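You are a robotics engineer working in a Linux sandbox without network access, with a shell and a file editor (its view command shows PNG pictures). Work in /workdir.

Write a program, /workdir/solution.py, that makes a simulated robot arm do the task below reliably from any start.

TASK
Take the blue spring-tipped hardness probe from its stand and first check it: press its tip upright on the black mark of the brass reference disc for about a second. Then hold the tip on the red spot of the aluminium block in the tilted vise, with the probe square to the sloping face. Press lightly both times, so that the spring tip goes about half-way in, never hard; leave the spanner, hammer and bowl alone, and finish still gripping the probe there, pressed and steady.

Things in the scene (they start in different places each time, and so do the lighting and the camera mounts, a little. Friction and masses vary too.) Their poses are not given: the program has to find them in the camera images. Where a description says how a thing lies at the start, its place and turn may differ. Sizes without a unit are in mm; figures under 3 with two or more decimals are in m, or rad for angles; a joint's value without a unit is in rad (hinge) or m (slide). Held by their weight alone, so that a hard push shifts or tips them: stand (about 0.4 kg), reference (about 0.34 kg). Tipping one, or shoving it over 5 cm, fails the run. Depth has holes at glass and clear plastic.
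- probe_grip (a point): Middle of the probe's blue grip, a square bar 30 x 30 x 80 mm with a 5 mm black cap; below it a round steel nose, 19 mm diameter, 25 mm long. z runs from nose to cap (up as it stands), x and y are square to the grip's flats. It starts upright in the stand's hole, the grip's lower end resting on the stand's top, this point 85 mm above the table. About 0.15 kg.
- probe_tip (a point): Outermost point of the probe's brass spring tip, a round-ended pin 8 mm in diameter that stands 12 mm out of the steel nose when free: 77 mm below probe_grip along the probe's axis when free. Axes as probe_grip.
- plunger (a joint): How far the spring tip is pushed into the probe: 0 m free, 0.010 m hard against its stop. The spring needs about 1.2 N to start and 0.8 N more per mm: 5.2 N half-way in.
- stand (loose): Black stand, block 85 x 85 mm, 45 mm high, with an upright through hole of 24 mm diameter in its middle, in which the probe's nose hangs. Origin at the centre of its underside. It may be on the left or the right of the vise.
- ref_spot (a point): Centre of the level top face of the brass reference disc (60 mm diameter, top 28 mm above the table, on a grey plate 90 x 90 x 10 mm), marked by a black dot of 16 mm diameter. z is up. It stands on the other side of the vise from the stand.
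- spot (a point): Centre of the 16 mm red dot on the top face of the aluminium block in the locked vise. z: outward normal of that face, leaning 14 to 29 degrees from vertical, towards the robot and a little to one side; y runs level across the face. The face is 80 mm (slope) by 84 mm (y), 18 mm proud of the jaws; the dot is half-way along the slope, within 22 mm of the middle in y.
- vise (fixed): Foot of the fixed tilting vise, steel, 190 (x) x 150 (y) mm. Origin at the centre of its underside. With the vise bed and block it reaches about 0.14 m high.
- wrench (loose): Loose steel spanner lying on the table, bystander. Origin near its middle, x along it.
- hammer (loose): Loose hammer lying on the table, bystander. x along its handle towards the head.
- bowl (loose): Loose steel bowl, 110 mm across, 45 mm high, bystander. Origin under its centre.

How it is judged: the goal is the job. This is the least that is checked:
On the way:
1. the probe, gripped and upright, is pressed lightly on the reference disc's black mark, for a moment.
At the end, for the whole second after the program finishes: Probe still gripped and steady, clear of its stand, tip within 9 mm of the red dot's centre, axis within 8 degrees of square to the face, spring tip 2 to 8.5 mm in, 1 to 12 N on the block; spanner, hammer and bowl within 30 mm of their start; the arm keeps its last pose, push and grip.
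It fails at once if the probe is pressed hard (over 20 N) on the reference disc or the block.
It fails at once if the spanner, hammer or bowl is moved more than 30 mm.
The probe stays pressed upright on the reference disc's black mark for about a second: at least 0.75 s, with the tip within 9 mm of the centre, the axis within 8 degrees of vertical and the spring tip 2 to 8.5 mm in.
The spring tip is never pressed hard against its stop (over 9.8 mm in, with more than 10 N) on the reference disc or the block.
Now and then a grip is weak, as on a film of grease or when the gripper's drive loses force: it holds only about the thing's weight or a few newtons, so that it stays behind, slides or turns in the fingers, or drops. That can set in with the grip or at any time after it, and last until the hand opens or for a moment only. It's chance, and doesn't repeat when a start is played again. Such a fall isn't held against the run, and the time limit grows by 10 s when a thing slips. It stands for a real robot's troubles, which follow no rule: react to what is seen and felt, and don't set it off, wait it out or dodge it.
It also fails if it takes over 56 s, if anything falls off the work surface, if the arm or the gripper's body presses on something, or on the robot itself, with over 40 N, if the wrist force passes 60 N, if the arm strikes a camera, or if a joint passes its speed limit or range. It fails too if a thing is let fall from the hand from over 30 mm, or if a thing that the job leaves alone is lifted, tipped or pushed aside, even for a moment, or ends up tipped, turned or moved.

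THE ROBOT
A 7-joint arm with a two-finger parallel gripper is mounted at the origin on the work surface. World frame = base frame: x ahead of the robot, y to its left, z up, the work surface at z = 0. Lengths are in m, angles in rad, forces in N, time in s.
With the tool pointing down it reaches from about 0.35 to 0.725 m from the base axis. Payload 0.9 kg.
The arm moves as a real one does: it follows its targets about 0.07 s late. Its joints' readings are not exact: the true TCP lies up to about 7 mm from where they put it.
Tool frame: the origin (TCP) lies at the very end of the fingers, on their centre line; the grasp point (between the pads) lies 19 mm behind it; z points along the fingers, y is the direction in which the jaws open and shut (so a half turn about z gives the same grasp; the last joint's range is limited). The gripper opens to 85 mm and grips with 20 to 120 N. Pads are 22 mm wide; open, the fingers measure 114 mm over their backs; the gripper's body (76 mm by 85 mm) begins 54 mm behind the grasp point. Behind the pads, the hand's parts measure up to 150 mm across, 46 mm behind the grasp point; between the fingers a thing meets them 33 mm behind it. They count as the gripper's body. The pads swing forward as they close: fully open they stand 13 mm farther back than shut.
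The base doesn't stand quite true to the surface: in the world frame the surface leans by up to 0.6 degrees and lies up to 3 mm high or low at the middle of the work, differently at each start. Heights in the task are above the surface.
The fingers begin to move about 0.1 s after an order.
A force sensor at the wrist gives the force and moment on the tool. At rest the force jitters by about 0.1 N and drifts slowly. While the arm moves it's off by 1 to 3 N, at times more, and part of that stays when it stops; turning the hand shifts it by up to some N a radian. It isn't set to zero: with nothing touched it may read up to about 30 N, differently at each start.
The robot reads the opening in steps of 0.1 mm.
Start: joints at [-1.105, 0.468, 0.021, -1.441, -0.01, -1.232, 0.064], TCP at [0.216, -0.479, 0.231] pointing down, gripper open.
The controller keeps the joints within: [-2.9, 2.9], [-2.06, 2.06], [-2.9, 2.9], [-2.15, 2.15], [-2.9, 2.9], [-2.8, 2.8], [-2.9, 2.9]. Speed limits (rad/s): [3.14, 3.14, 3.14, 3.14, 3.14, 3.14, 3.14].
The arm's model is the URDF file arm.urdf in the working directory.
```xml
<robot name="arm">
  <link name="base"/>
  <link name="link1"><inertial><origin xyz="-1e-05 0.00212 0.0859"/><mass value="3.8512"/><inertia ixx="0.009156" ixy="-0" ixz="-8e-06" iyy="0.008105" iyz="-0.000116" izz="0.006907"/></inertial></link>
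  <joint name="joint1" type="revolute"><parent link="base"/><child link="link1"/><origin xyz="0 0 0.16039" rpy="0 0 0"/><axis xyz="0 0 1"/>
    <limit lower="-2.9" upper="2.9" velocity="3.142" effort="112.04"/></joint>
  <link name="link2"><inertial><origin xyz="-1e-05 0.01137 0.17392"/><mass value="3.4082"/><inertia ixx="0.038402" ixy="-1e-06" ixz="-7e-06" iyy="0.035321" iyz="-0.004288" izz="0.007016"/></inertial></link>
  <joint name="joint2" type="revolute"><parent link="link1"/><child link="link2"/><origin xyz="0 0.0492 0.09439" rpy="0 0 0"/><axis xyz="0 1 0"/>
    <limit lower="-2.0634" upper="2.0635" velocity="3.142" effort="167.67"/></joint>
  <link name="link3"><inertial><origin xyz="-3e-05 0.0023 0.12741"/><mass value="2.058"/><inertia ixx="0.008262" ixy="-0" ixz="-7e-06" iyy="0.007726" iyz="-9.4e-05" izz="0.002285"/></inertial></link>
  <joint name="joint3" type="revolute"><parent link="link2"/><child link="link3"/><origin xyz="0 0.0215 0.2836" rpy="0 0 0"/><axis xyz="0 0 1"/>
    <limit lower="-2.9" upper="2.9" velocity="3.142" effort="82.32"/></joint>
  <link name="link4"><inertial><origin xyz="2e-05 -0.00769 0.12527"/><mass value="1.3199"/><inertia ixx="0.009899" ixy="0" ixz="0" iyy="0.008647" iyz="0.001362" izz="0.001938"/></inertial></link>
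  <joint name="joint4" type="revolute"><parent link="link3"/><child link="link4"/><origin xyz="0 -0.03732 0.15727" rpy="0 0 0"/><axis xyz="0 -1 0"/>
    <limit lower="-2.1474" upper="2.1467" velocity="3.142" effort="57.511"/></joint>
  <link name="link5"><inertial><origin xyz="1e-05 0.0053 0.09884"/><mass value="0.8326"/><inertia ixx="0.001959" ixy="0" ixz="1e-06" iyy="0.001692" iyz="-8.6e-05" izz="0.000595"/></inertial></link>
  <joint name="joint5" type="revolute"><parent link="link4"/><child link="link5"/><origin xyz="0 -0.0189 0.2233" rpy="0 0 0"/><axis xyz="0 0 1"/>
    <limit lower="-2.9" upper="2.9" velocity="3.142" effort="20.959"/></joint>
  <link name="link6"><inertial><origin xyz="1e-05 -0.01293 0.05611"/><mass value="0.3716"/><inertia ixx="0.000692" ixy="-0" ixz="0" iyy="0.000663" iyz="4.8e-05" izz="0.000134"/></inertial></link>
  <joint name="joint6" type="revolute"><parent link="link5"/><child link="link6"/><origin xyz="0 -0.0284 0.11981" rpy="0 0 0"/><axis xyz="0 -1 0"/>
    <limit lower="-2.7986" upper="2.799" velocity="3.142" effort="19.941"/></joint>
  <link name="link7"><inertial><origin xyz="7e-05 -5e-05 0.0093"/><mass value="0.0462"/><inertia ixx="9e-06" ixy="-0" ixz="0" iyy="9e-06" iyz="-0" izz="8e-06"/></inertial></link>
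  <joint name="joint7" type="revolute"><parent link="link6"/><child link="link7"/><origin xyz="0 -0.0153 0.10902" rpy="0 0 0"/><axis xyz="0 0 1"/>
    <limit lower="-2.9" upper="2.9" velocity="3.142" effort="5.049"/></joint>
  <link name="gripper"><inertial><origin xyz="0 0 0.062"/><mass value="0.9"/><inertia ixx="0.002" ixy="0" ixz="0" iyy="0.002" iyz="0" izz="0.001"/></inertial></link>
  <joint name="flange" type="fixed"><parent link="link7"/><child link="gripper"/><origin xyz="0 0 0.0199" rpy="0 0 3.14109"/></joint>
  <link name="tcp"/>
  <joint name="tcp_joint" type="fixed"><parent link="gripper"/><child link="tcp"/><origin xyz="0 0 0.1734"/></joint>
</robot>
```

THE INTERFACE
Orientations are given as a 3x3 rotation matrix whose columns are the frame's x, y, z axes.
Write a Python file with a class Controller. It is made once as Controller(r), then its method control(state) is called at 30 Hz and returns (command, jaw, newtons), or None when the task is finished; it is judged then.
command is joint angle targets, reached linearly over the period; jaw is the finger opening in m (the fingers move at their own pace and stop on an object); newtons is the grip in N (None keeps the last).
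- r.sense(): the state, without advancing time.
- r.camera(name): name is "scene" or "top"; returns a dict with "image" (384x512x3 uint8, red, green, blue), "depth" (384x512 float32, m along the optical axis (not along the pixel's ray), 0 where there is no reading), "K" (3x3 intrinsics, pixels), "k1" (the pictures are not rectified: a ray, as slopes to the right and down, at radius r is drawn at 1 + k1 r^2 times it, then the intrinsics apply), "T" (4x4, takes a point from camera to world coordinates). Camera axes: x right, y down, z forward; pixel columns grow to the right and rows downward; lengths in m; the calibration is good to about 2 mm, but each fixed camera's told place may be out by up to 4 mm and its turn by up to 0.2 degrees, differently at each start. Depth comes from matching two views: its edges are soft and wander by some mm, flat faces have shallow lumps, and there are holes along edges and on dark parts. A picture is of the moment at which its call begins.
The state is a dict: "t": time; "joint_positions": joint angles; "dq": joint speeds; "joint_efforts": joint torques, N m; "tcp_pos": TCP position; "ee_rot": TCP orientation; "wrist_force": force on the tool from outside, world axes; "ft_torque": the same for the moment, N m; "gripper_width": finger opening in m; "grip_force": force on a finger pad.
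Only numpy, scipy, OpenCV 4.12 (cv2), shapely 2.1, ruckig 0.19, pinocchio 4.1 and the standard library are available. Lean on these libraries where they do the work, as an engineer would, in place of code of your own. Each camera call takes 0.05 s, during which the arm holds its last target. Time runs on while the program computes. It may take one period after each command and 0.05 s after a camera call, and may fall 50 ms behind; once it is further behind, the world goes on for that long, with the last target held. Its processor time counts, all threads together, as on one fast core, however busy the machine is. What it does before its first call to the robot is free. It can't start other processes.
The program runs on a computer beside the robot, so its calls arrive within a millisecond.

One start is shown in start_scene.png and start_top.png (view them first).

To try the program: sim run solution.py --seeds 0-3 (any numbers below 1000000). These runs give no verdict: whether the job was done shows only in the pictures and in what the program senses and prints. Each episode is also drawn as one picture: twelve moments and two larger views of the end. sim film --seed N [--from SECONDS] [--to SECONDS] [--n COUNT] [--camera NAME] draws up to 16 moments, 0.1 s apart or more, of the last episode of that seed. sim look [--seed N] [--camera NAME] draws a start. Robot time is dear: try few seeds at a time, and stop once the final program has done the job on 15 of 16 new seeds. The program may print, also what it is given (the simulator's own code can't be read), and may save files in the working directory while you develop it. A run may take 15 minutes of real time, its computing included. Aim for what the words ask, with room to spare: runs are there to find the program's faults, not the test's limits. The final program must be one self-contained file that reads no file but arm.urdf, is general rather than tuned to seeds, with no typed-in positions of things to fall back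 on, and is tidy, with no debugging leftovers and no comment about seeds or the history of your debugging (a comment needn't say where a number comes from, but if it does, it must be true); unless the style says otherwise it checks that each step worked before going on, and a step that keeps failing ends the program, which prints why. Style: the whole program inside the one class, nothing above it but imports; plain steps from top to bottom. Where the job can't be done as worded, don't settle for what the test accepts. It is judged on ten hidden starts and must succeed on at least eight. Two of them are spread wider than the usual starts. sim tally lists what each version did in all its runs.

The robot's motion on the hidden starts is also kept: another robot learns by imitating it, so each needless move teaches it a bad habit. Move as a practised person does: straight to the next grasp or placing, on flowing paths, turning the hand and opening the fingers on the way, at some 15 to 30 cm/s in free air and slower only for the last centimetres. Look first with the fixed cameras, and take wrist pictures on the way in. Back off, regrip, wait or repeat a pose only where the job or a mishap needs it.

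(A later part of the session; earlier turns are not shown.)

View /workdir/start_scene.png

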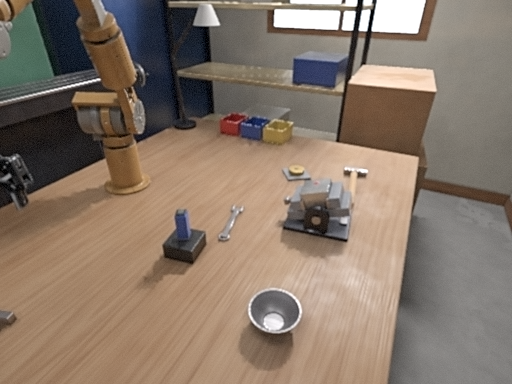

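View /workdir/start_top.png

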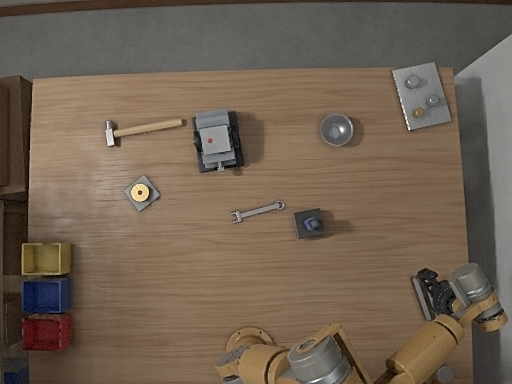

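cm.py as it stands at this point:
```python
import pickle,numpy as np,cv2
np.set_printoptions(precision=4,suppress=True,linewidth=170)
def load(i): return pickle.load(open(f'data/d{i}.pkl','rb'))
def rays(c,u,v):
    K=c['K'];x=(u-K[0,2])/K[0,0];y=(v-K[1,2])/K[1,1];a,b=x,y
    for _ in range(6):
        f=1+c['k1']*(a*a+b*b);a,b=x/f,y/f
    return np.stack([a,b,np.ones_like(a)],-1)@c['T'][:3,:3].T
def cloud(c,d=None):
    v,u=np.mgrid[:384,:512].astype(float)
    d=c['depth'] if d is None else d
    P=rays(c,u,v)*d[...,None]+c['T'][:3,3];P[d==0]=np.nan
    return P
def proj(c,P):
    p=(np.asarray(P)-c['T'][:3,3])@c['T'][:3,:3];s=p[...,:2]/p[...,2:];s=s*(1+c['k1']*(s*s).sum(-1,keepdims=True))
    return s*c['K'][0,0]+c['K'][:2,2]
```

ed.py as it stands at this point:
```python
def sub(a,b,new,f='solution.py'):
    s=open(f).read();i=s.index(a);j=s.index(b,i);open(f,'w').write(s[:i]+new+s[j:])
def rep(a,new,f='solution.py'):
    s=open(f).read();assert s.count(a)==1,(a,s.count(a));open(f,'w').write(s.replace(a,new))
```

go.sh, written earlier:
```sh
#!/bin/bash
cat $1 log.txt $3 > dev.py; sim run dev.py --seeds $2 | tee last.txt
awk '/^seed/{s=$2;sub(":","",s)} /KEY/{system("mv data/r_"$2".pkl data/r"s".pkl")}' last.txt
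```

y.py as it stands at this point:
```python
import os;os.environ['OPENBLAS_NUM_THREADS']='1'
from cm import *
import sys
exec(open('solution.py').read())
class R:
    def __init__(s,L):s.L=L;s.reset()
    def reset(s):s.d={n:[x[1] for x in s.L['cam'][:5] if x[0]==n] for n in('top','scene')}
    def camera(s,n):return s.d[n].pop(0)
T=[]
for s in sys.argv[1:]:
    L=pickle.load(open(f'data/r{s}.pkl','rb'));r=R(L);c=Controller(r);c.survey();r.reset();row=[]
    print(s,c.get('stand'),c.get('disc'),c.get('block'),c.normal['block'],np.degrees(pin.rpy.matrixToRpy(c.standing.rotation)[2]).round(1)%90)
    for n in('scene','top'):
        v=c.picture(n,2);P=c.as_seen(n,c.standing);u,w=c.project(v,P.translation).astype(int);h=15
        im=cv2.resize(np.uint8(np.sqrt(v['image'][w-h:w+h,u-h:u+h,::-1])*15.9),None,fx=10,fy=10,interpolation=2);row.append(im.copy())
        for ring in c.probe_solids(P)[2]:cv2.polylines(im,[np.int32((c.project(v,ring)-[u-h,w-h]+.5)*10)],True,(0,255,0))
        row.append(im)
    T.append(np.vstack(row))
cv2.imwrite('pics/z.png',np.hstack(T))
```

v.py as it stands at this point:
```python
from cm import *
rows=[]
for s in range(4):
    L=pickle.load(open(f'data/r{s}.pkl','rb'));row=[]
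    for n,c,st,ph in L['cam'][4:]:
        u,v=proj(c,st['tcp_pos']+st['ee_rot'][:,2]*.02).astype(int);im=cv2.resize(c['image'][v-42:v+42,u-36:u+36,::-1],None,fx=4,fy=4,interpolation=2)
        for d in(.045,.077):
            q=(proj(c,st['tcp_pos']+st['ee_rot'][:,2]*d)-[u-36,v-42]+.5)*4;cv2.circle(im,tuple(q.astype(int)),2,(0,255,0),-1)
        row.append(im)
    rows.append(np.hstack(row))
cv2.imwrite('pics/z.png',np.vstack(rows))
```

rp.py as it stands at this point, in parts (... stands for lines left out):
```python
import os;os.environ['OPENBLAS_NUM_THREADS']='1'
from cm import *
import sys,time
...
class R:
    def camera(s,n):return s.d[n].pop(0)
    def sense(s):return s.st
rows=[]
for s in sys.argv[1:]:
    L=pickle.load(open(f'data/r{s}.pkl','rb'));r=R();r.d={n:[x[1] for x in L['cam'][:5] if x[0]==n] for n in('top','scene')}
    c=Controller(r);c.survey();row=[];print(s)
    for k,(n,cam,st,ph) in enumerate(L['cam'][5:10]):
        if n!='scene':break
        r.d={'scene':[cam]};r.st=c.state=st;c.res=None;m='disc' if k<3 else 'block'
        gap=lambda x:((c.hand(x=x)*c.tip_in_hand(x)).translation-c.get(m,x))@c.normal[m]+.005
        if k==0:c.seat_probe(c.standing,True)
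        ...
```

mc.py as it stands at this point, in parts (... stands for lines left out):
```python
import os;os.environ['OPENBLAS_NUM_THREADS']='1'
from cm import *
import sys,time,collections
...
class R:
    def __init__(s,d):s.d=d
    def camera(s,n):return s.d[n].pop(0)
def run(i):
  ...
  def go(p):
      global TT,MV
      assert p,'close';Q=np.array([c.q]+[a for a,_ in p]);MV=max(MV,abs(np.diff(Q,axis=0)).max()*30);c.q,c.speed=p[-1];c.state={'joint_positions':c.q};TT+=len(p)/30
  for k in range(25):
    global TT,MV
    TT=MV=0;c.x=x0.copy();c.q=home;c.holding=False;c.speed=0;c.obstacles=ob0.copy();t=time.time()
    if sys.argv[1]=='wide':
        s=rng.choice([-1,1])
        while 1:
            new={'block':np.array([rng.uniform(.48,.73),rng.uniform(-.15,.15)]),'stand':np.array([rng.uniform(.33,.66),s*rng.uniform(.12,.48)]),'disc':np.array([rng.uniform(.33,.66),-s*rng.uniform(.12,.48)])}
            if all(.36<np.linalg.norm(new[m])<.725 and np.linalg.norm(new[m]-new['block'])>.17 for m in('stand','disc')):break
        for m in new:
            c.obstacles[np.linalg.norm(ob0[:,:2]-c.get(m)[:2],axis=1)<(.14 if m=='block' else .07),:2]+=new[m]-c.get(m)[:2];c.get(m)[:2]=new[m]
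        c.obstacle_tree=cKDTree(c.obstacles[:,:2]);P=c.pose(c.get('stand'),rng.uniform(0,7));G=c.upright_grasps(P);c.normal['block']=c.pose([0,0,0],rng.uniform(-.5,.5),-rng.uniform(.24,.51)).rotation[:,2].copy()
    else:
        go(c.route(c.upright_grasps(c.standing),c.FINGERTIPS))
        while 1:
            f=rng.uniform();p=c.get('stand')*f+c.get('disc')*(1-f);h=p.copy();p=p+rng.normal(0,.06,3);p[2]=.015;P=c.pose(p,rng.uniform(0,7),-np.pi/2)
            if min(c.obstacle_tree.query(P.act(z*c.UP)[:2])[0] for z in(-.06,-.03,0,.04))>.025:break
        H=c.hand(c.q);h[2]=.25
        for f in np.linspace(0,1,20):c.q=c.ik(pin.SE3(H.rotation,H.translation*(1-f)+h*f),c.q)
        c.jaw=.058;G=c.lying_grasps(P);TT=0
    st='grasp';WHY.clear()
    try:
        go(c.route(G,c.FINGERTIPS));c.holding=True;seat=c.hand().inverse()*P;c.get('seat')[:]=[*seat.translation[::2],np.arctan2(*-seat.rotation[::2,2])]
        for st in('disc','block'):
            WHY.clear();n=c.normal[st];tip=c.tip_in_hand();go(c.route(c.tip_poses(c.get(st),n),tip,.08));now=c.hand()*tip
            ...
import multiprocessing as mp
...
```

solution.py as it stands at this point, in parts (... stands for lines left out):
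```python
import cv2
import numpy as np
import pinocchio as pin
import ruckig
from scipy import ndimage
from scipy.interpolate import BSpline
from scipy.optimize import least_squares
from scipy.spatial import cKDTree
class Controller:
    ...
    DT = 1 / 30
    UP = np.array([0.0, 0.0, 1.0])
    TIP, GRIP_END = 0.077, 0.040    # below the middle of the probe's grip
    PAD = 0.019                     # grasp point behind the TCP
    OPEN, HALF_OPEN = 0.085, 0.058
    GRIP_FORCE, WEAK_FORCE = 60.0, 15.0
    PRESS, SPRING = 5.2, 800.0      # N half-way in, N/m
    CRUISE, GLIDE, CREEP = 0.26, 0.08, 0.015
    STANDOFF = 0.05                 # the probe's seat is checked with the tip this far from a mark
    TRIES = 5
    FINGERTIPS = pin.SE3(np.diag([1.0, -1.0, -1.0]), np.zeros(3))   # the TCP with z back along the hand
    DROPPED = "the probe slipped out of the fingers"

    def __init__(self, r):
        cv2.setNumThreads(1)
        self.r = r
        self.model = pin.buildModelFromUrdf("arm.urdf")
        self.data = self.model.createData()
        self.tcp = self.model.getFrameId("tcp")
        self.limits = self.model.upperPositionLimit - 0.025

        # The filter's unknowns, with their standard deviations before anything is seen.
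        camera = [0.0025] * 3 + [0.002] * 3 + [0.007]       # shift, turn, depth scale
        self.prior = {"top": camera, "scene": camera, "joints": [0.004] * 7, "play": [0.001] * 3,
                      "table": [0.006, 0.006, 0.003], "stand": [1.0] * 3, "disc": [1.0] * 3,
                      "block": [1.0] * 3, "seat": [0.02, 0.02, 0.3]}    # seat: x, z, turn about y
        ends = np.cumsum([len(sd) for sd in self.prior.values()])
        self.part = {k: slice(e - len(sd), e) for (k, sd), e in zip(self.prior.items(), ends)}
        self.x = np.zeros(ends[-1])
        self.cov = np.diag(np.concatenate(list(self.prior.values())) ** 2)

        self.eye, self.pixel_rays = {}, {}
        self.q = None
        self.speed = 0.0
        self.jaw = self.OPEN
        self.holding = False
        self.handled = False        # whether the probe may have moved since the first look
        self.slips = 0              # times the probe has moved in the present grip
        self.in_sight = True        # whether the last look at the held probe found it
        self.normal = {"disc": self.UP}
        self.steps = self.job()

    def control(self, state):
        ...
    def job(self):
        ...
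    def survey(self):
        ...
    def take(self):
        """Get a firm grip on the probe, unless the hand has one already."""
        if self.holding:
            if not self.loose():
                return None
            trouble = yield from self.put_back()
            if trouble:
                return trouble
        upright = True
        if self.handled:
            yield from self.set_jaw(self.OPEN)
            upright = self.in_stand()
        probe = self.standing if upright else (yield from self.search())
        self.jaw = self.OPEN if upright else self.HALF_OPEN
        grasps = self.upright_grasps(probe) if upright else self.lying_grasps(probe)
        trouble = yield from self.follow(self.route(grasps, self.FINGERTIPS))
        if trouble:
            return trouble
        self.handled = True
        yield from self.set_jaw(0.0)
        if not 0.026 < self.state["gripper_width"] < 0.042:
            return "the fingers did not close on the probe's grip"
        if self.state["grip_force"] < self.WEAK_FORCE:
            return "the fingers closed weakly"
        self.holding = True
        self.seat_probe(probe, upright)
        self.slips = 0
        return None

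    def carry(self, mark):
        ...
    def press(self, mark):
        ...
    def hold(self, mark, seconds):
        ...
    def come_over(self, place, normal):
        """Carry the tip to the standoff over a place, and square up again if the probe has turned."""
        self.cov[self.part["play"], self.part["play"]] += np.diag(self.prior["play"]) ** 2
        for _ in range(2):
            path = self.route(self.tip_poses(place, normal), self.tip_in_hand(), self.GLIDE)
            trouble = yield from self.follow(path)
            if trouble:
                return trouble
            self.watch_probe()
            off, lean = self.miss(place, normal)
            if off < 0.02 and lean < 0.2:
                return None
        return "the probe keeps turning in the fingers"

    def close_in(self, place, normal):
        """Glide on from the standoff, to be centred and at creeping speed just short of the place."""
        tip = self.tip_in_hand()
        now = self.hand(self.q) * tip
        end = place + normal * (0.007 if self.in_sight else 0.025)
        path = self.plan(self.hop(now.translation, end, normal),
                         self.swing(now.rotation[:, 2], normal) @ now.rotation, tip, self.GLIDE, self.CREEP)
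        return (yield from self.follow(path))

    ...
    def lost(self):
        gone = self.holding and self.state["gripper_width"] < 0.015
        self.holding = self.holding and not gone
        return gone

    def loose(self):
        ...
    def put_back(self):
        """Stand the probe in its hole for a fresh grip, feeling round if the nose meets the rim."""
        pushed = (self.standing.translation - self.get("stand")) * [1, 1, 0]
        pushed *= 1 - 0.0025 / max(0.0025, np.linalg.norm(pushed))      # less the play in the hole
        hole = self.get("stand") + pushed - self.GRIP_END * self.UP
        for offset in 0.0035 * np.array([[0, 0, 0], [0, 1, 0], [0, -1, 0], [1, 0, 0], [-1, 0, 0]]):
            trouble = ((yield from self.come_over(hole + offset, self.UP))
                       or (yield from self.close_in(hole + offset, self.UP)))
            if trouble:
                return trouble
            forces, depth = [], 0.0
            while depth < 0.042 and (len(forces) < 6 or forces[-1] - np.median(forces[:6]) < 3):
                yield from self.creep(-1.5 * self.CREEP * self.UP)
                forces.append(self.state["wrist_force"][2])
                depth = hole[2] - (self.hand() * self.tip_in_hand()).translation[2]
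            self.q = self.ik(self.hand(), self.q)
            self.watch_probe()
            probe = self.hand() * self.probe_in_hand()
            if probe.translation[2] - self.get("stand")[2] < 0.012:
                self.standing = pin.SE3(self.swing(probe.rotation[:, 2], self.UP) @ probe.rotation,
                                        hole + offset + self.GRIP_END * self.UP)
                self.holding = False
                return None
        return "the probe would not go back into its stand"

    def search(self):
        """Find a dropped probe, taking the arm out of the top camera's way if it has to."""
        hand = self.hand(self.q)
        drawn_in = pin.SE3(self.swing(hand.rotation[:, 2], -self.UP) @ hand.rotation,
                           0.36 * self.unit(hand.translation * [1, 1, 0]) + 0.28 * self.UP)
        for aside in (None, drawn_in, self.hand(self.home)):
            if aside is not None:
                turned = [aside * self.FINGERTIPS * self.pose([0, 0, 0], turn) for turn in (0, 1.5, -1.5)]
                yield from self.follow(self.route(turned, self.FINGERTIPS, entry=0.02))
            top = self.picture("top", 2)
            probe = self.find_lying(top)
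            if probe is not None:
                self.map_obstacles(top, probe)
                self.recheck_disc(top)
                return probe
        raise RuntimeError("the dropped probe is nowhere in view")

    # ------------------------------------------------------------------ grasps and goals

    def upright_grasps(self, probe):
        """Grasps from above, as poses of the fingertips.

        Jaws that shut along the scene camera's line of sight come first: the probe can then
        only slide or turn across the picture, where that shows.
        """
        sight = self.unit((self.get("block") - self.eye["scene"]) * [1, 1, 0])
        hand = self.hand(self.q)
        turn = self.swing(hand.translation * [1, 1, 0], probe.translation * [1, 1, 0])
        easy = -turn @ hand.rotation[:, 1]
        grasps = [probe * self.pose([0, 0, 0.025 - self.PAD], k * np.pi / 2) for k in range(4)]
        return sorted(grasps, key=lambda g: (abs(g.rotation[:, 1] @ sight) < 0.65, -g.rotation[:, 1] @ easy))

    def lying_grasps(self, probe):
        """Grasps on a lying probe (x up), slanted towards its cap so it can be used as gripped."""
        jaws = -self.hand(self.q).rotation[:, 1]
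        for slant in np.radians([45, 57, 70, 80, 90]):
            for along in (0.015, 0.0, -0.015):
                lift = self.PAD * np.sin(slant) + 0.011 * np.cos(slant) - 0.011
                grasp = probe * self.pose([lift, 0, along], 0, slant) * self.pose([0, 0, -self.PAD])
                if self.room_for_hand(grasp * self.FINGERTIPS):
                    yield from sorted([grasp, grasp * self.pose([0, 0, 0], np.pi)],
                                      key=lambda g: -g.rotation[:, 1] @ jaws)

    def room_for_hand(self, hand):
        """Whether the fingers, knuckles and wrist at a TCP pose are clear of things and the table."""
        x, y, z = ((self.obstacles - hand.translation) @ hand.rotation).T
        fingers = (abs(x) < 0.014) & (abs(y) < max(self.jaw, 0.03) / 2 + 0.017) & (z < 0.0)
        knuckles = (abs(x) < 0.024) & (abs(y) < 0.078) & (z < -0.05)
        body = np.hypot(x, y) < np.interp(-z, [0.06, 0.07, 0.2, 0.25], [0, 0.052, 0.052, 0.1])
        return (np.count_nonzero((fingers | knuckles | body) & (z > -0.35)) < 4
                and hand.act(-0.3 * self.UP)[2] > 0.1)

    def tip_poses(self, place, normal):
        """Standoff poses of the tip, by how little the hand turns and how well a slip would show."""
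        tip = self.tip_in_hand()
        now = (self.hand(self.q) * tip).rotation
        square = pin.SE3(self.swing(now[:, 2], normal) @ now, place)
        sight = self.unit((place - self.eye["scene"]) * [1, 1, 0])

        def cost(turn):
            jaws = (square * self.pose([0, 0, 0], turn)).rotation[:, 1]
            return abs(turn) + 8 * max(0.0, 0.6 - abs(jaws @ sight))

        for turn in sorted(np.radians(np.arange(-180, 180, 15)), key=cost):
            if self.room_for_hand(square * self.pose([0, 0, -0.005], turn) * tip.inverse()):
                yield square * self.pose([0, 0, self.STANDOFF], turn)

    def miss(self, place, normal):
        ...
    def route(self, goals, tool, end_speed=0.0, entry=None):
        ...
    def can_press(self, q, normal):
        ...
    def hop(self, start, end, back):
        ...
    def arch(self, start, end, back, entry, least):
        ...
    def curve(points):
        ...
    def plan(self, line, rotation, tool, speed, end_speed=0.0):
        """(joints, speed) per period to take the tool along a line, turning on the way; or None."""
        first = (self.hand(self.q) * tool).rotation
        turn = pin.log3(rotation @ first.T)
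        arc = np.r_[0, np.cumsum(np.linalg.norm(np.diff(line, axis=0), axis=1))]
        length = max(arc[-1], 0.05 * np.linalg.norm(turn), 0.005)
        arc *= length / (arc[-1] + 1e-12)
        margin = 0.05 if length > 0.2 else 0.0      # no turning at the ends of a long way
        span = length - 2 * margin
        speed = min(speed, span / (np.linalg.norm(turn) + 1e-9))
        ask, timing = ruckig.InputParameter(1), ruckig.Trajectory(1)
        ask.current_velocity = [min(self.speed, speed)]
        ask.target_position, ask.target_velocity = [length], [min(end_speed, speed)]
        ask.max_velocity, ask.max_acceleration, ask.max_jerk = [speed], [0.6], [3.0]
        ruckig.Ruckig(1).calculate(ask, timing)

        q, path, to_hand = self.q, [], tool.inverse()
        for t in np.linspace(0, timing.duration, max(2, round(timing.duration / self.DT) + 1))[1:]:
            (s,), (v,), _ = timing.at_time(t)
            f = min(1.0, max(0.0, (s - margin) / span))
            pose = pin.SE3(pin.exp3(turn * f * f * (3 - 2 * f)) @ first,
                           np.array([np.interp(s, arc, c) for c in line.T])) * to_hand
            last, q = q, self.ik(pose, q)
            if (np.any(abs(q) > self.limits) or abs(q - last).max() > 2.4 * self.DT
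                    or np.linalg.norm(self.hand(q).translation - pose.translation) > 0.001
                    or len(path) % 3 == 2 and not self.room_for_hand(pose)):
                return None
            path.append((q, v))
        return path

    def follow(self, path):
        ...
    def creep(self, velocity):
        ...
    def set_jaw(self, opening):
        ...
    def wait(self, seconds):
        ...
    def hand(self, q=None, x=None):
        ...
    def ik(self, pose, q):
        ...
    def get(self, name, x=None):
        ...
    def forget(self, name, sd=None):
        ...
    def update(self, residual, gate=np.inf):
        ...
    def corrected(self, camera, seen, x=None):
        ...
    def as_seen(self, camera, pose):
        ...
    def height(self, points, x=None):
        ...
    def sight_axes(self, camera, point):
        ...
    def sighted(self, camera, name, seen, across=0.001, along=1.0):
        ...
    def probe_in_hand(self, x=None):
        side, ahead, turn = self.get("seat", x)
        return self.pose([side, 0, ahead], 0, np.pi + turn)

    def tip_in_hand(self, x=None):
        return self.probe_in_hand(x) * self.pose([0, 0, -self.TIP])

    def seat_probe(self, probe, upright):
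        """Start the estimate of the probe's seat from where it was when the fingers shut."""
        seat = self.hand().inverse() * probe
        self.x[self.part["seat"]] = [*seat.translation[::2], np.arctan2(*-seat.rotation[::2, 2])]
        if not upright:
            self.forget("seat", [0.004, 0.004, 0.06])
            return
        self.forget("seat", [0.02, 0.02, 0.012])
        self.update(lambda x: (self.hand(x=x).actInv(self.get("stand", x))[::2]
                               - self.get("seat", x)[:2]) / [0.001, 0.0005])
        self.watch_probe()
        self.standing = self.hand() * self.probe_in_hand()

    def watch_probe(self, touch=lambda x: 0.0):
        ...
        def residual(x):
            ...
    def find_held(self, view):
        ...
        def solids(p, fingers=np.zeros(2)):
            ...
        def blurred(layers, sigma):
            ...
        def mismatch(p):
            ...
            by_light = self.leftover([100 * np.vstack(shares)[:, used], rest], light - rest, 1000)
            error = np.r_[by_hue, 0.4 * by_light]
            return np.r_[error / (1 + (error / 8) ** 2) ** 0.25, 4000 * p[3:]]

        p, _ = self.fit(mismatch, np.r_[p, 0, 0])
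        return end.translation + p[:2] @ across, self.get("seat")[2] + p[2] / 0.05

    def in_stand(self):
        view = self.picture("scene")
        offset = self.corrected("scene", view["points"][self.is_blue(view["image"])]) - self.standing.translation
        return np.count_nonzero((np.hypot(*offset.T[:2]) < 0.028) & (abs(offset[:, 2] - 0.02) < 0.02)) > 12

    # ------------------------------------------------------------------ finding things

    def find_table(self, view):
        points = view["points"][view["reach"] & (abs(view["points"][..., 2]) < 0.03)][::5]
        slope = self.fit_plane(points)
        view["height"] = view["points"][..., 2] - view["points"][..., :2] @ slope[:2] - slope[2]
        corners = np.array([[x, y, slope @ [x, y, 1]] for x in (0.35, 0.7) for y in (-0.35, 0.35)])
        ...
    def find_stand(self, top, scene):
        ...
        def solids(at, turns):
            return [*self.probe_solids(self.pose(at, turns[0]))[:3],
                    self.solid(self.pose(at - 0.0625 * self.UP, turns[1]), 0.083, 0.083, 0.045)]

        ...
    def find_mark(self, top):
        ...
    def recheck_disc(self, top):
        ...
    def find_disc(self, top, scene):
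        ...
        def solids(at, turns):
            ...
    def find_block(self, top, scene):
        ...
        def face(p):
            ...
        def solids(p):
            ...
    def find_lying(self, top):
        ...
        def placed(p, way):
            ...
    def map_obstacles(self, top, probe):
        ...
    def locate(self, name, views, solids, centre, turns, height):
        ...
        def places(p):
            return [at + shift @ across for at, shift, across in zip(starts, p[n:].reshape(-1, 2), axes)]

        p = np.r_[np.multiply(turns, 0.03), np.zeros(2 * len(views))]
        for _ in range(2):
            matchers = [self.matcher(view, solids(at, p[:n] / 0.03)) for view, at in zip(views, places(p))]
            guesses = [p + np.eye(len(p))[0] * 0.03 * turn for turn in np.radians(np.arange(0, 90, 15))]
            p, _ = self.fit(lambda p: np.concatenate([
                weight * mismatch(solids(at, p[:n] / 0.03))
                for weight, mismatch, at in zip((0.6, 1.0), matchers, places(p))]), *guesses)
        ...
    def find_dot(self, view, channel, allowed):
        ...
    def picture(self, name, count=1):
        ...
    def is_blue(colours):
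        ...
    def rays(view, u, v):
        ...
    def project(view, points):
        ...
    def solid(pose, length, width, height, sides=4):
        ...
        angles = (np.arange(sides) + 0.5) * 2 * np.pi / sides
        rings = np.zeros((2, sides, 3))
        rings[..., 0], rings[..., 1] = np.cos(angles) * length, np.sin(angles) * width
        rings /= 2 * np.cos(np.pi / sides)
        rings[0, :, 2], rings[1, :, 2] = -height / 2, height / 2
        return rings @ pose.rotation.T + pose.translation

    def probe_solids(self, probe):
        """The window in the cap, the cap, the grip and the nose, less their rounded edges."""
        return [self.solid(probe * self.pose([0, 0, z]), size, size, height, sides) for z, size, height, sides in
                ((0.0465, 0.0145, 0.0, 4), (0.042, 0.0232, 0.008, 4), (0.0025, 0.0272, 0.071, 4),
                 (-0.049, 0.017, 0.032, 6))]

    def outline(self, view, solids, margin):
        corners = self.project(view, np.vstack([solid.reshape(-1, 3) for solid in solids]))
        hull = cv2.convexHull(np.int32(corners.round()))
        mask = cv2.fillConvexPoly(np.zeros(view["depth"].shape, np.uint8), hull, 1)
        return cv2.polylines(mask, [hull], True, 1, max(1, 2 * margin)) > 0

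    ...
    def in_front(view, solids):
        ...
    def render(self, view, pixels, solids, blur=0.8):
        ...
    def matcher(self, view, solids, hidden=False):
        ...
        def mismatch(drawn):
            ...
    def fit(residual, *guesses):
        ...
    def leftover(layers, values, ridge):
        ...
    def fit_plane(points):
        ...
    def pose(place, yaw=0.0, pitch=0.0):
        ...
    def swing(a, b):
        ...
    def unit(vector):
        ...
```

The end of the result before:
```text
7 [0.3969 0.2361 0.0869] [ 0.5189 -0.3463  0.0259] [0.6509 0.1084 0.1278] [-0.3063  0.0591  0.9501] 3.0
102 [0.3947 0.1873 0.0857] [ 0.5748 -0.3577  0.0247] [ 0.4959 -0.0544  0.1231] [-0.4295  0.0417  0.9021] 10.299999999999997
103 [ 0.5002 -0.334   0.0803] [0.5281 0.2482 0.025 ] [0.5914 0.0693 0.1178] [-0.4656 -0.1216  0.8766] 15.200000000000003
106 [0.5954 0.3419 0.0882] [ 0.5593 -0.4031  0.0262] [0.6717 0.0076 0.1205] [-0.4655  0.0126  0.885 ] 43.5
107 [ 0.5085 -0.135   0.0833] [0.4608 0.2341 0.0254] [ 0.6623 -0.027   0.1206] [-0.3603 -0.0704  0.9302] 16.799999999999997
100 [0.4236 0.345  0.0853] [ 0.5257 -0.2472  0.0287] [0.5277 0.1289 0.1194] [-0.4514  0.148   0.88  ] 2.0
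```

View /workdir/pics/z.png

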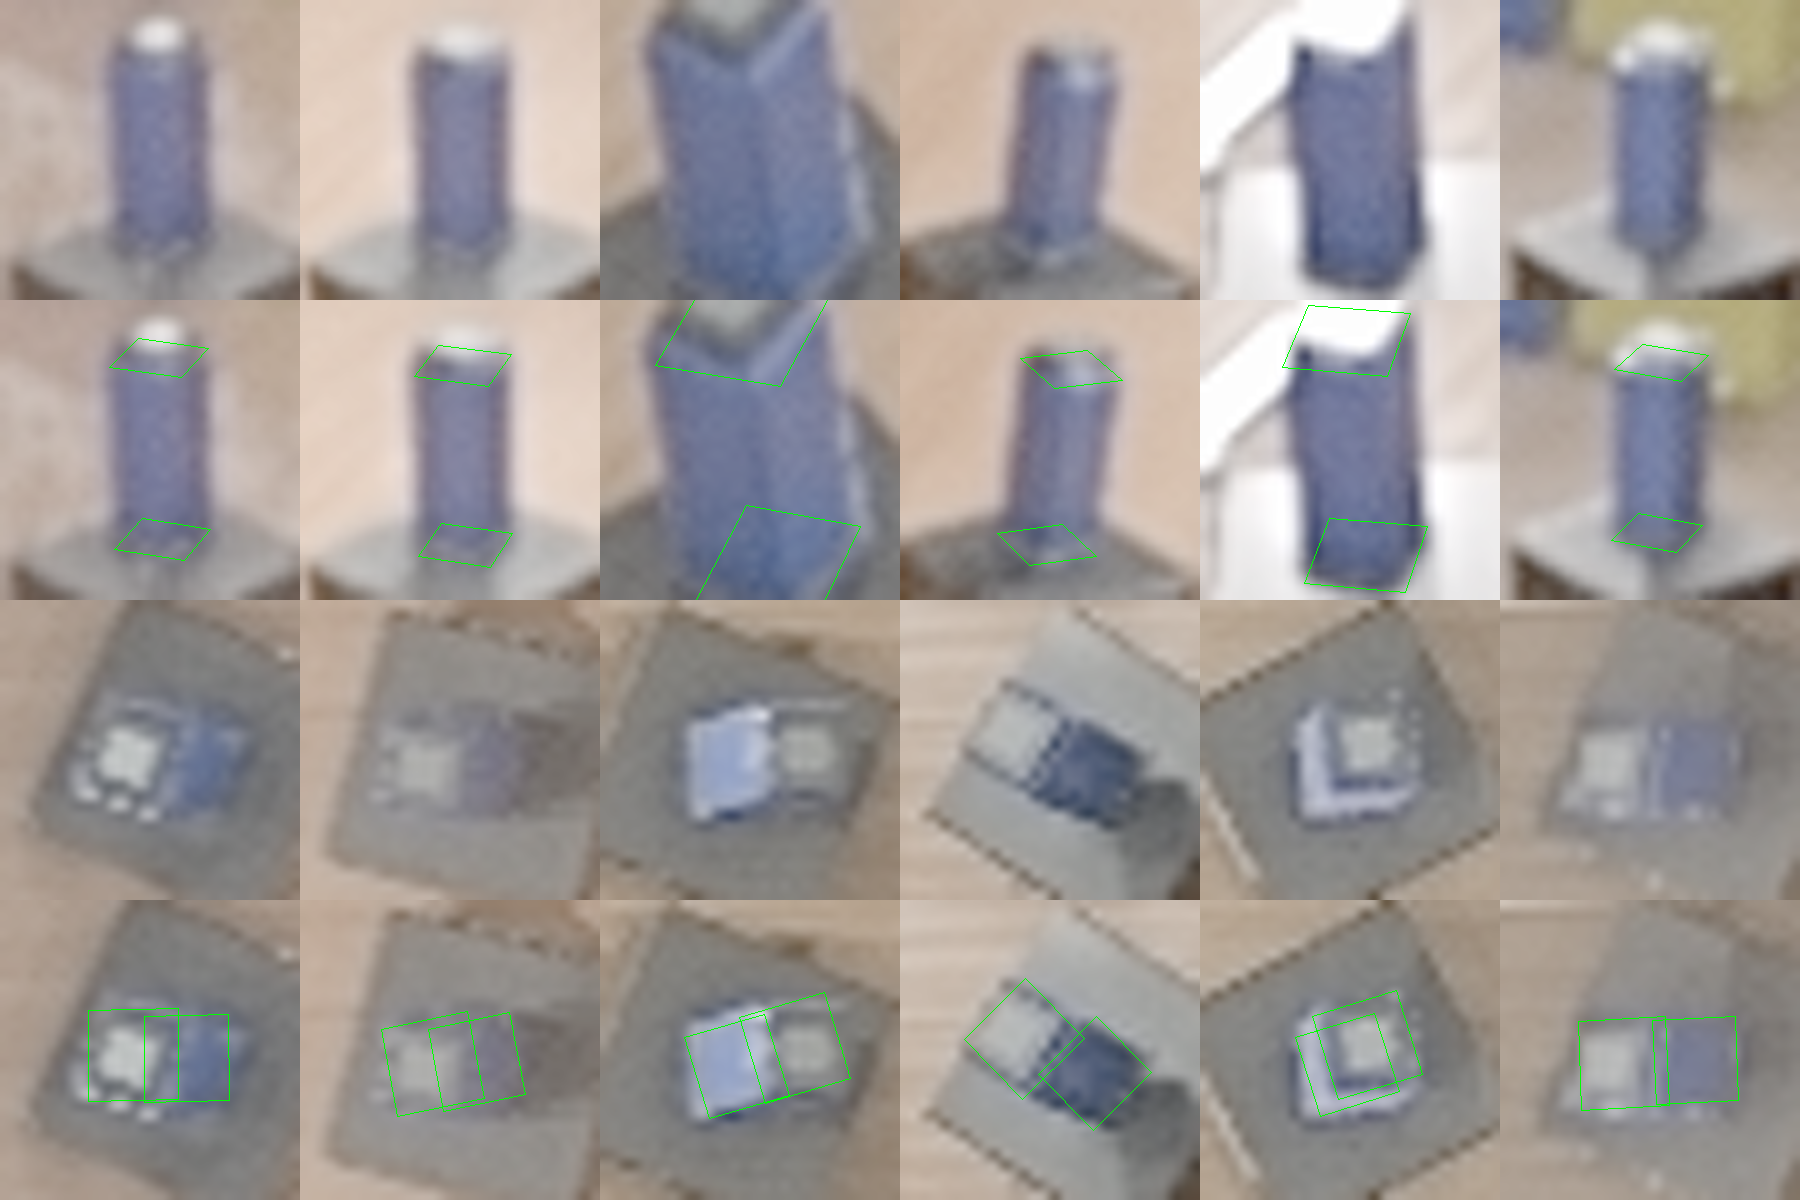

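```bash
cd /workdir; cat > yw.py <<'E'
import os;os.environ['OPENBLAS_NUM_THREADS']='1'
from cm import *
import itertools,multiprocessing as mp
TR={0:42,1:39,2:5,3:-1,4:1,5:33,7:78.5,102:-5,103:6,106:52,107:11,100:-2,6:1}
LS={s:pickle.load(open(f'data/r{s}.pkl','rb'))['cam'][:5] for s in TR}
class R:
    def __init__(s,L):s.d={n:[x[1] for x in L if x[0]==n] for n in('top','scene')}
    def camera(s,n):return s.d[n].pop(0)
def run(a):
    W,ch,wt,lo=a;g={};exec(open('solution.py').read().replace('(0.6, 1.0)',f'({wt},1.)'),g);C=g['Controller'];old=C.probe_solids
    def ps(s,P):
        o=old(s,P)
        if ch:
            h=W/2;k=h-ch;xy=np.array([[h,k],[k,h],[-k,h],[-h,k],[-h,-k],[-k,-h],[k,-h],[h,-k]])/1e3
            o[2]=np.array([np.c_[xy,np.full(8,z)] for z in(lo,.038)])@P.rotation.T+P.translation
        else:o[2]=s.solid(P*s.pose([0,0,.0025]),W/1e3,W/1e3,.071)
        return o
    C.probe_solids=ps;C.find_disc=C.find_block=lambda *a:0;e=[]
    for s in TR:
        c=C(R(LS[s]));c.survey();e.append((np.degrees(g['pin'].rpy.matrixToRpy(c.standing.rotation)[2])-TR[s]+45)%90-45)
    return a,np.round(e),np.sqrt(np.mean(np.square(e))).round(1)
for r in mp.Pool(4).map(run,[(W,c,w,-.033) for W,c in[(27.2,0),(25.5,0),(30,4),(30,6),(29,3),(28,3),(29,5)] for w in(.6,1,2)]):print(*r)
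E
python yw.py
```

```text
(27.2, 0, 0.6, -0.033) [ 1.  2.  2.  2.  1. -0. 14. 15.  9. -8.  6.  4.  3.] 7.2
(27.2, 0, 1, -0.033) [ 1.  2.  0.  1.  0.  0. 10. 15.  6.  5.  5.  4.  3.] 5.9
(27.2, 0, 2, -0.033) [ 2.  2. -3. -3. -1.  1. -7. 15. -4.  6. -0.  3.  6.] 5.6
(25.5, 0, 0.6, -0.033) [ 4.  5.  1. -4. -4. -0.  6.  7.  1.  0.  0. -3. -3.] 3.7
(25.5, 0, 1, -0.033) [ 4.  5. -1. -4. -3.  0. -5.  7.  1.  2. -1. -5. -9.] 4.3
(25.5, 0, 2, -0.033) [ 5.  5. -3. -5. -3.  1. -9. -5. -4.  3. -3. -6.  4.] 4.6
(30, 4, 0.6, -0.033) [-12.   0.  -4.   5.   1.  -1.  22.  18.  15.  -6.  11.   2.  -1.] 10.4
(30, 4, 1, -0.033) [  2.  -0.  -4.   3.  -0.   0. -10.  18.   5.  -1.   9.  -4.   9.] 7.2
(30, 4, 2, -0.033) [ 1. -2. -5. -3. -3.  1. -9. 17. -7. 15. -4. -6. -7.] 7.9
(30, 6, 0.6, -0.033) [-13.   5. -10.   1.  -1.  -7.  10. -14.  10.  -4.   3.  -8.  28.] 11.2
(30, 6, 1, -0.033) [  4.   5.  -9.  -0.  -2.  -5.  -1. -14.  12.  -3.  -3.  -9.  10.] 7.3
(30, 6, 2, -0.033) [ -4. -16.  -7.  -5.  -5.  -1.  -9.  -7.  -8.  -2.  -6.  -9. -15.] 8.4
(29, 3, 0.6, -0.033) [ 2.  1. -3.  3. -0. -2. 18. 17. 14. -3.  6.  2. -1.] 8.2
(29, 3, 1, -0.033) [ 3.  0. -3.  1. -1. -0. -9. 16. 11.  3.  2. -4. -3.] 6.3
(29, 3, 2, -0.033) [ 2. -1. -4. -4. -3.  1. -9. 15. -7.  8. -3. -6.  9.] 6.8
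(28, 3, 0.6, -0.033) [ 3.  3.  1.  0. -2. -3. 11. 12. 10.  0.  5. -5. -4.] 5.8
(28, 3, 1, -0.033) [  3.   3.  -3.  -2.  -3.  -2. -10.  11.   9.   4.   3.  -6.  -5.] 5.7
(28, 3, 2, -0.033) [ 4.  2. -4. -5. -4. -0. -9. -6. -7.  7. -4. -7. -9.] 5.8
(29, 5, 0.6, -0.033) [  4.   5.   3.  -1.  -2.  -5.   8. -14.   8.  -3.   3.  -8. -11.] 6.8
(29, 5, 1, -0.033) [  4.   5.  -7.  -2.  -2.  -3.  -1.  -7.   5.  -1.  -0.  -8. -11.] 5.5
(29, 5, 2, -0.033) [  3.  12.  -5.  -5.  -5.  -1.  -9.  -7.  -8.   1.  -5.  -8. -12.] 7.2
```

```bash
cd /workdir; python - <<'E'
from ed import *
sub('    def probe_solids','    def outline','''    def probe_solids(self, probe, grip=0.0272):
        """The window in the cap, the cap, the grip and the nose, less their rounded edges."""
        parts = (0.0465, 0.0145, 0.0, 4), (0.042, 0.0232, 0.008, 4), (0.0025, grip, 0.071, 4), (-0.049, 0.017, 0.032, 6)
        return [self.solid(probe * self.pose([0, 0, z]), size, size, height, sides) for z, size, height, sides in parts]

''')
rep('self.probe_solids(self.pose(at, turns[0]))[:3]','self.probe_solids(self.pose(at, turns[0]), grip=0.0255)[:3]')
sub('        upright = True\n','        yield from self.set_jaw(0.0)','''        if self.jaw == 0.0:
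            yield from self.set_jaw(self.OPEN)
        fallen = (yield from self.search()) if self.astray else None
        self.astray = fallen is not None
        self.jaw = self.HALF_OPEN if self.astray else self.OPEN
        grasps = self.lying_grasps(fallen) if self.astray else self.upright_grasps(self.standing)
        trouble = yield from self.follow(self.route(grasps, self.FINGERTIPS))
        if trouble:
            return trouble
''')
rep('''            return "the fingers did not close''','''            self.astray = True
            return "the fingers did not close''')
rep('self.seat_probe(probe, upright)','self.seat_probe(fallen if self.astray else self.standing)')
rep('def seat_probe(self, probe, upright)','def seat_probe(self, probe)');rep('if not upright:','if self.astray:')
rep('c.seat_probe(c.standing,True)','c.seat_probe(c.standing)','rp.py')
rep('self.handled = False        # whether the probe may have moved since the first look','self.astray = False         # whether the probe, when not held, may be out of its stand')
sub('        gone = self.holding','    def loose','''        if self.holding and self.state["gripper_width"] < 0.015:
            self.holding, self.astray = False, True
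            return True
        return False

''')
rep('''                self.holding = False
                return None''','''                self.holding = self.astray = False
                return None''')
rep('''"""Find a dropped probe, taking the arm out of the top camera's way if it has to."""''','''"""Pose of the fallen probe, or None if it is in its stand. The arm moves aside if it hides it."""''')
rep('''            top = self.picture("top", 2)
''','''            if self.in_stand(self.picture("scene")):
                return None
            top = self.picture("top", 2)
''')
sub('    def in_stand','    # ------------------------------------------------------------------ finding','''    def in_stand(self, view):
        """Whether something stands where the upper half of the grip belongs."""
        offset = self.corrected(view["name"], view["points"][view["reach"]]) - self.standing.translation
        return np.count_nonzero((np.hypot(*offset.T[:2]) < 0.025) & (abs(offset[:, 2] - 0.018) < 0.022)) > 20

''')
sub('    def upright_grasps','    def lying_grasps','''    def upright_grasps(self, probe):
        """Poses of the fingertips on the standing probe, best first.

        The hand slants only as much as it takes to have both marks in easy reach. Jaws that
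        shut along the scene camera's line of sight come first: the probe can then only slide
        or turn across the picture, where that shows.
        """
        hand = self.hand(self.q)
        swung = self.swing(hand.translation * [1, 1, 0], probe.translation * [1, 1, 0]) @ hand.rotation
        for spare in (0.02, 0.0):
            for slant in np.radians([0, 12, 22, 32]):
                options = []
                for yaw, pitch in itertools.product(np.arange(4) * np.pi / 2, {slant, -slant}):
                    grasp = probe * self.pose([0, 0, 0.025], yaw, pitch) * self.pose([0, 0, -self.PAD])
                    hand = grasp * self.FINGERTIPS
                    tip = hand.inverse() * probe * self.pose([0, 0, -self.TIP])
                    cost = self.effort(swung, hand) if self.in_reach(hand) else np.inf
                    for mark in ("disc", "block"):
                        pose = next(self.tip_poses(self.get(mark), self.normal[mark], hand, tip, spare), None)
                        if pose is None:
                            cost = np.inf
                            break
                        cost, hand = cost + self.effort(hand.rotation, pose * tip.inverse()), pose * tip.inverse()
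                    if cost < np.inf:
                        options.append((cost, grasp))
                yield from (grasp for _, grasp in sorted(options, key=lambda option: option[0]))

''')
sub('    def tip_poses','    def miss','''    def in_reach(self, hand, spare=0.0):
        """Whether the wrist is as far from the shoulder as the elbow's range allows."""
        wrist, shoulder = hand.act(-0.302 * self.UP), 0.255 * self.UP
        return 0.395 + spare < np.linalg.norm(wrist - shoulder) < 0.78 - spare / 2

    def effort(self, rotation, hand):
        """The turn from a rotation to a TCP pose, plus a penalty if a slip would not show there."""
        sight = self.unit((hand.translation - self.eye["scene"]) * [1, 1, 0])
        return np.linalg.norm(pin.log3(hand.rotation @ rotation.T)) + 8 * max(0, 0.6 - abs(hand.rotation[:, 1] @ sight))

    def tip_poses(self, place, normal, hand, tip, spare=0.0):
        """Standoff poses of the tip over a place, least effort from the given hand pose first."""
        now = (hand * tip).rotation
        square = pin.SE3(self.swing(now[:, 2], normal) @ now, place + self.STANDOFF * normal)
        poses = [square * self.pose([0, 0, 0], turn) for turn in np.radians(np.arange(-180, 180, 15))]
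        for pose in sorted(poses, key=lambda pose: self.effort(hand.rotation, pose * tip.inverse())):
            pressed = pose * self.pose([0, 0, -self.STANDOFF - 0.005]) * tip.inverse()
            if self.in_reach(pose * tip.inverse(), spare) and self.in_reach(pressed, spare) and self.room_for_hand(pressed):
                yield pose

''')
rep('import cv2\n','import itertools\n\nimport cv2\n')
rep('''            path = self.route(self.tip_poses(place, normal), self.tip_in_hand(), self.GLIDE)
''','''            tip = self.tip_in_hand()
            path = self.route(self.tip_poses(place, normal, self.hand(self.q), tip), tip, self.GLIDE)
''')
rep('abs(q - last).max() > 2.4 * self.DT','abs(q - last).max() > 0.2')
rep('''            path.append((q, v))''','''            periods = 1 + int(abs(q - last).max() / (self.JOINT_SPEED * self.DT))
            path += [(last + (q - last) * (k + 1) / periods, v / periods) for k in range(periods)]''')
rep('or len(path) % 3 == 2 and not self.room_for_hand(pose)','or s > 0.05 and not self.room_for_hand(pose)')
rep('    STANDOFF = 0.05','    JOINT_SPEED = 2.2\n    STANDOFF = 0.05')
rep('c.tip_poses(c.get(st),n)','c.tip_poses(c.get(st),n,c.hand(),tip)','mc.py')
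rep('rng.uniform(.48,.73)','rng.uniform(.43,.73)','mc.py')
rep('c.holding=True;','c.holding=True;c.jaw=0;','mc.py');rep('c.holding=False;','c.holding=False;c.jaw=.085;','mc.py')
E
sed -i 's/path.append/periods =/g' mc.py; python -u mc.py wide; python -u mc.py lie | tail -1;  ./go.sh solution.py 102 tr.txt;./go.sh solution.py 5 x.txt
```

```text
slow/fast 9.0 1.7
slow/fast 9.9 2.1
slow/fast 10.5 2.0
slow/fast 10.9 2.0
slow/fast 13.0 2.0
slow/fast 11.7 1.8
slow/fast 9.7 1.9
slow/fast 9.8 2.2
6 block close [0.6337 0.1929] [0. 0.] [ 0.3905 -0.3815] [0.4582 0.1039] 23.0 0.0 {'lim7': 4, 'lim4': 2} 0.8
Counter({'ok': 199, 'block': 1})
Counter({'ok': 181, 'grasp': 14, 'disc': 4, 'block': 1})
seed 102: ran (16.95 s, 0.42 s of it while the program computed)
  peaks (forces smoothed over 0.04 s; joint_speed as a share of its limit): {'wrist_N': 20.9, 'joint_speed': 0.42}
  printed:
    4.8 look  corr [ 0.9 -0.5 -0.4] seat [ 4.9  6.3 12.1] w 32.1 g 54  
    8.2 look  corr [-0.5  0.2  0.4] seat [ 4.7  6.6 12.1] w 32.1 g 56  
    10.3 touch corr [-0.7 -0.2  0.6] seat [ 4.4  6.7 12. ] w 32.1 g 57 disc off 0.4 lean 0.1 F 5.2 
    13.4 look  corr [1.1 0.4 0.1] seat [ 4.6  7.3 12. ] w 32.1 g 56  
    15.4 touch corr [ 0.9  0.2 -0.2] seat [ 4.4  8.3 12.1] w 32.1 g 57 block off 1.2 lean 0.1 F 5.4 
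    Done: the probe is checked and pressed on the red spot.
    KEY 4042722 T 15.65
seed 102 drawn, picture: /workdir/pics/film_37_102.png
1 run
seed 5: stopped at 56.00 s: out of time (56.0 s, 0.47 s of it while the program computed)
  peaks (forces smoothed over 0.04 s; joint_speed as a share of its limit): {'wrist_N': 19.0, 'joint_speed': 0.63}
  printed:
    3.9 look  corr [0.7 0.8 0.1] seat [-0.3  6.2  0.3] w 29.2 g 62  
    INJECT drop 2.3
    7.2 s, disc: the probe slipped out of the fingers.
    lying (array([0.653, 0.21 , 0.015]), array([-0.8, -0.6,  0. ]))
    13.5 look  corr [1.6 1.1 6.5] seat [ 5.9 -4.5 69. ] w 28.5 g 64  
    17.2 s, disc: the spring tip did not take up the press.
    20.4 look  corr [-1.5 -4.5  0.9] seat [ 4.7 -2.7 68.3] w 28.5 g 64  
    23.2 look  corr [-1.2 -1.   0.4] seat [ 3.9 -3.1 67.4] w 28.5 g 65  
    The probe has moved in the fingers.
    26.0 look  corr [-1. -7. -4.] seat [ 3.5 11.4 -7.2] w 29.4 g 61  
    29.3 look  corr [1.6 2.2 2.4] seat [ 0.8 10.3 -3.8] w 29.4 g 60  
    33.0 s, disc: the spring tip did not take up the press.
    36.2 look  corr [ 1.2  3.  -0.2] seat [ 0.2 10.7 -2.3] w 29.4 g 60  
    39.0 look  corr [-0.1 -1.1  0.1] seat [ 0.2 10.6 -2.7] w 29.4 g 62  
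    40.6 look  corr [ 0.1 -2.  -0.5] seat [-1.7  7.2 -0.7] w 29.4 g 62  
    43.9 look  corr [ 0.2 -0.3 -0.6] seat [-1.6  7.3 -0.6] w 29.4 g 60  
    47.5 s, disc: the spring tip did not take up the press.
    50.7 look  corr [ 0.6  0.8 -0.1] seat [-1.6  7.4 -0.5] w 29.4 g 60  
    53.5 look  corr [-0.4 -0.9  0.1] seat [-1.5  7.3 -0.9] w 29.4 g 63  
    55.1 look  corr [-0.9 -1.8 -0. ] seat [-0.8  6.2 -0.8] w 29.4 g 62  
seed 5 drawn, picture: /workdir/pics/film_38_5.png
1 run
```

View /workdir/pics/film_38_5.png

View /workdir/pics/film_37_102.png

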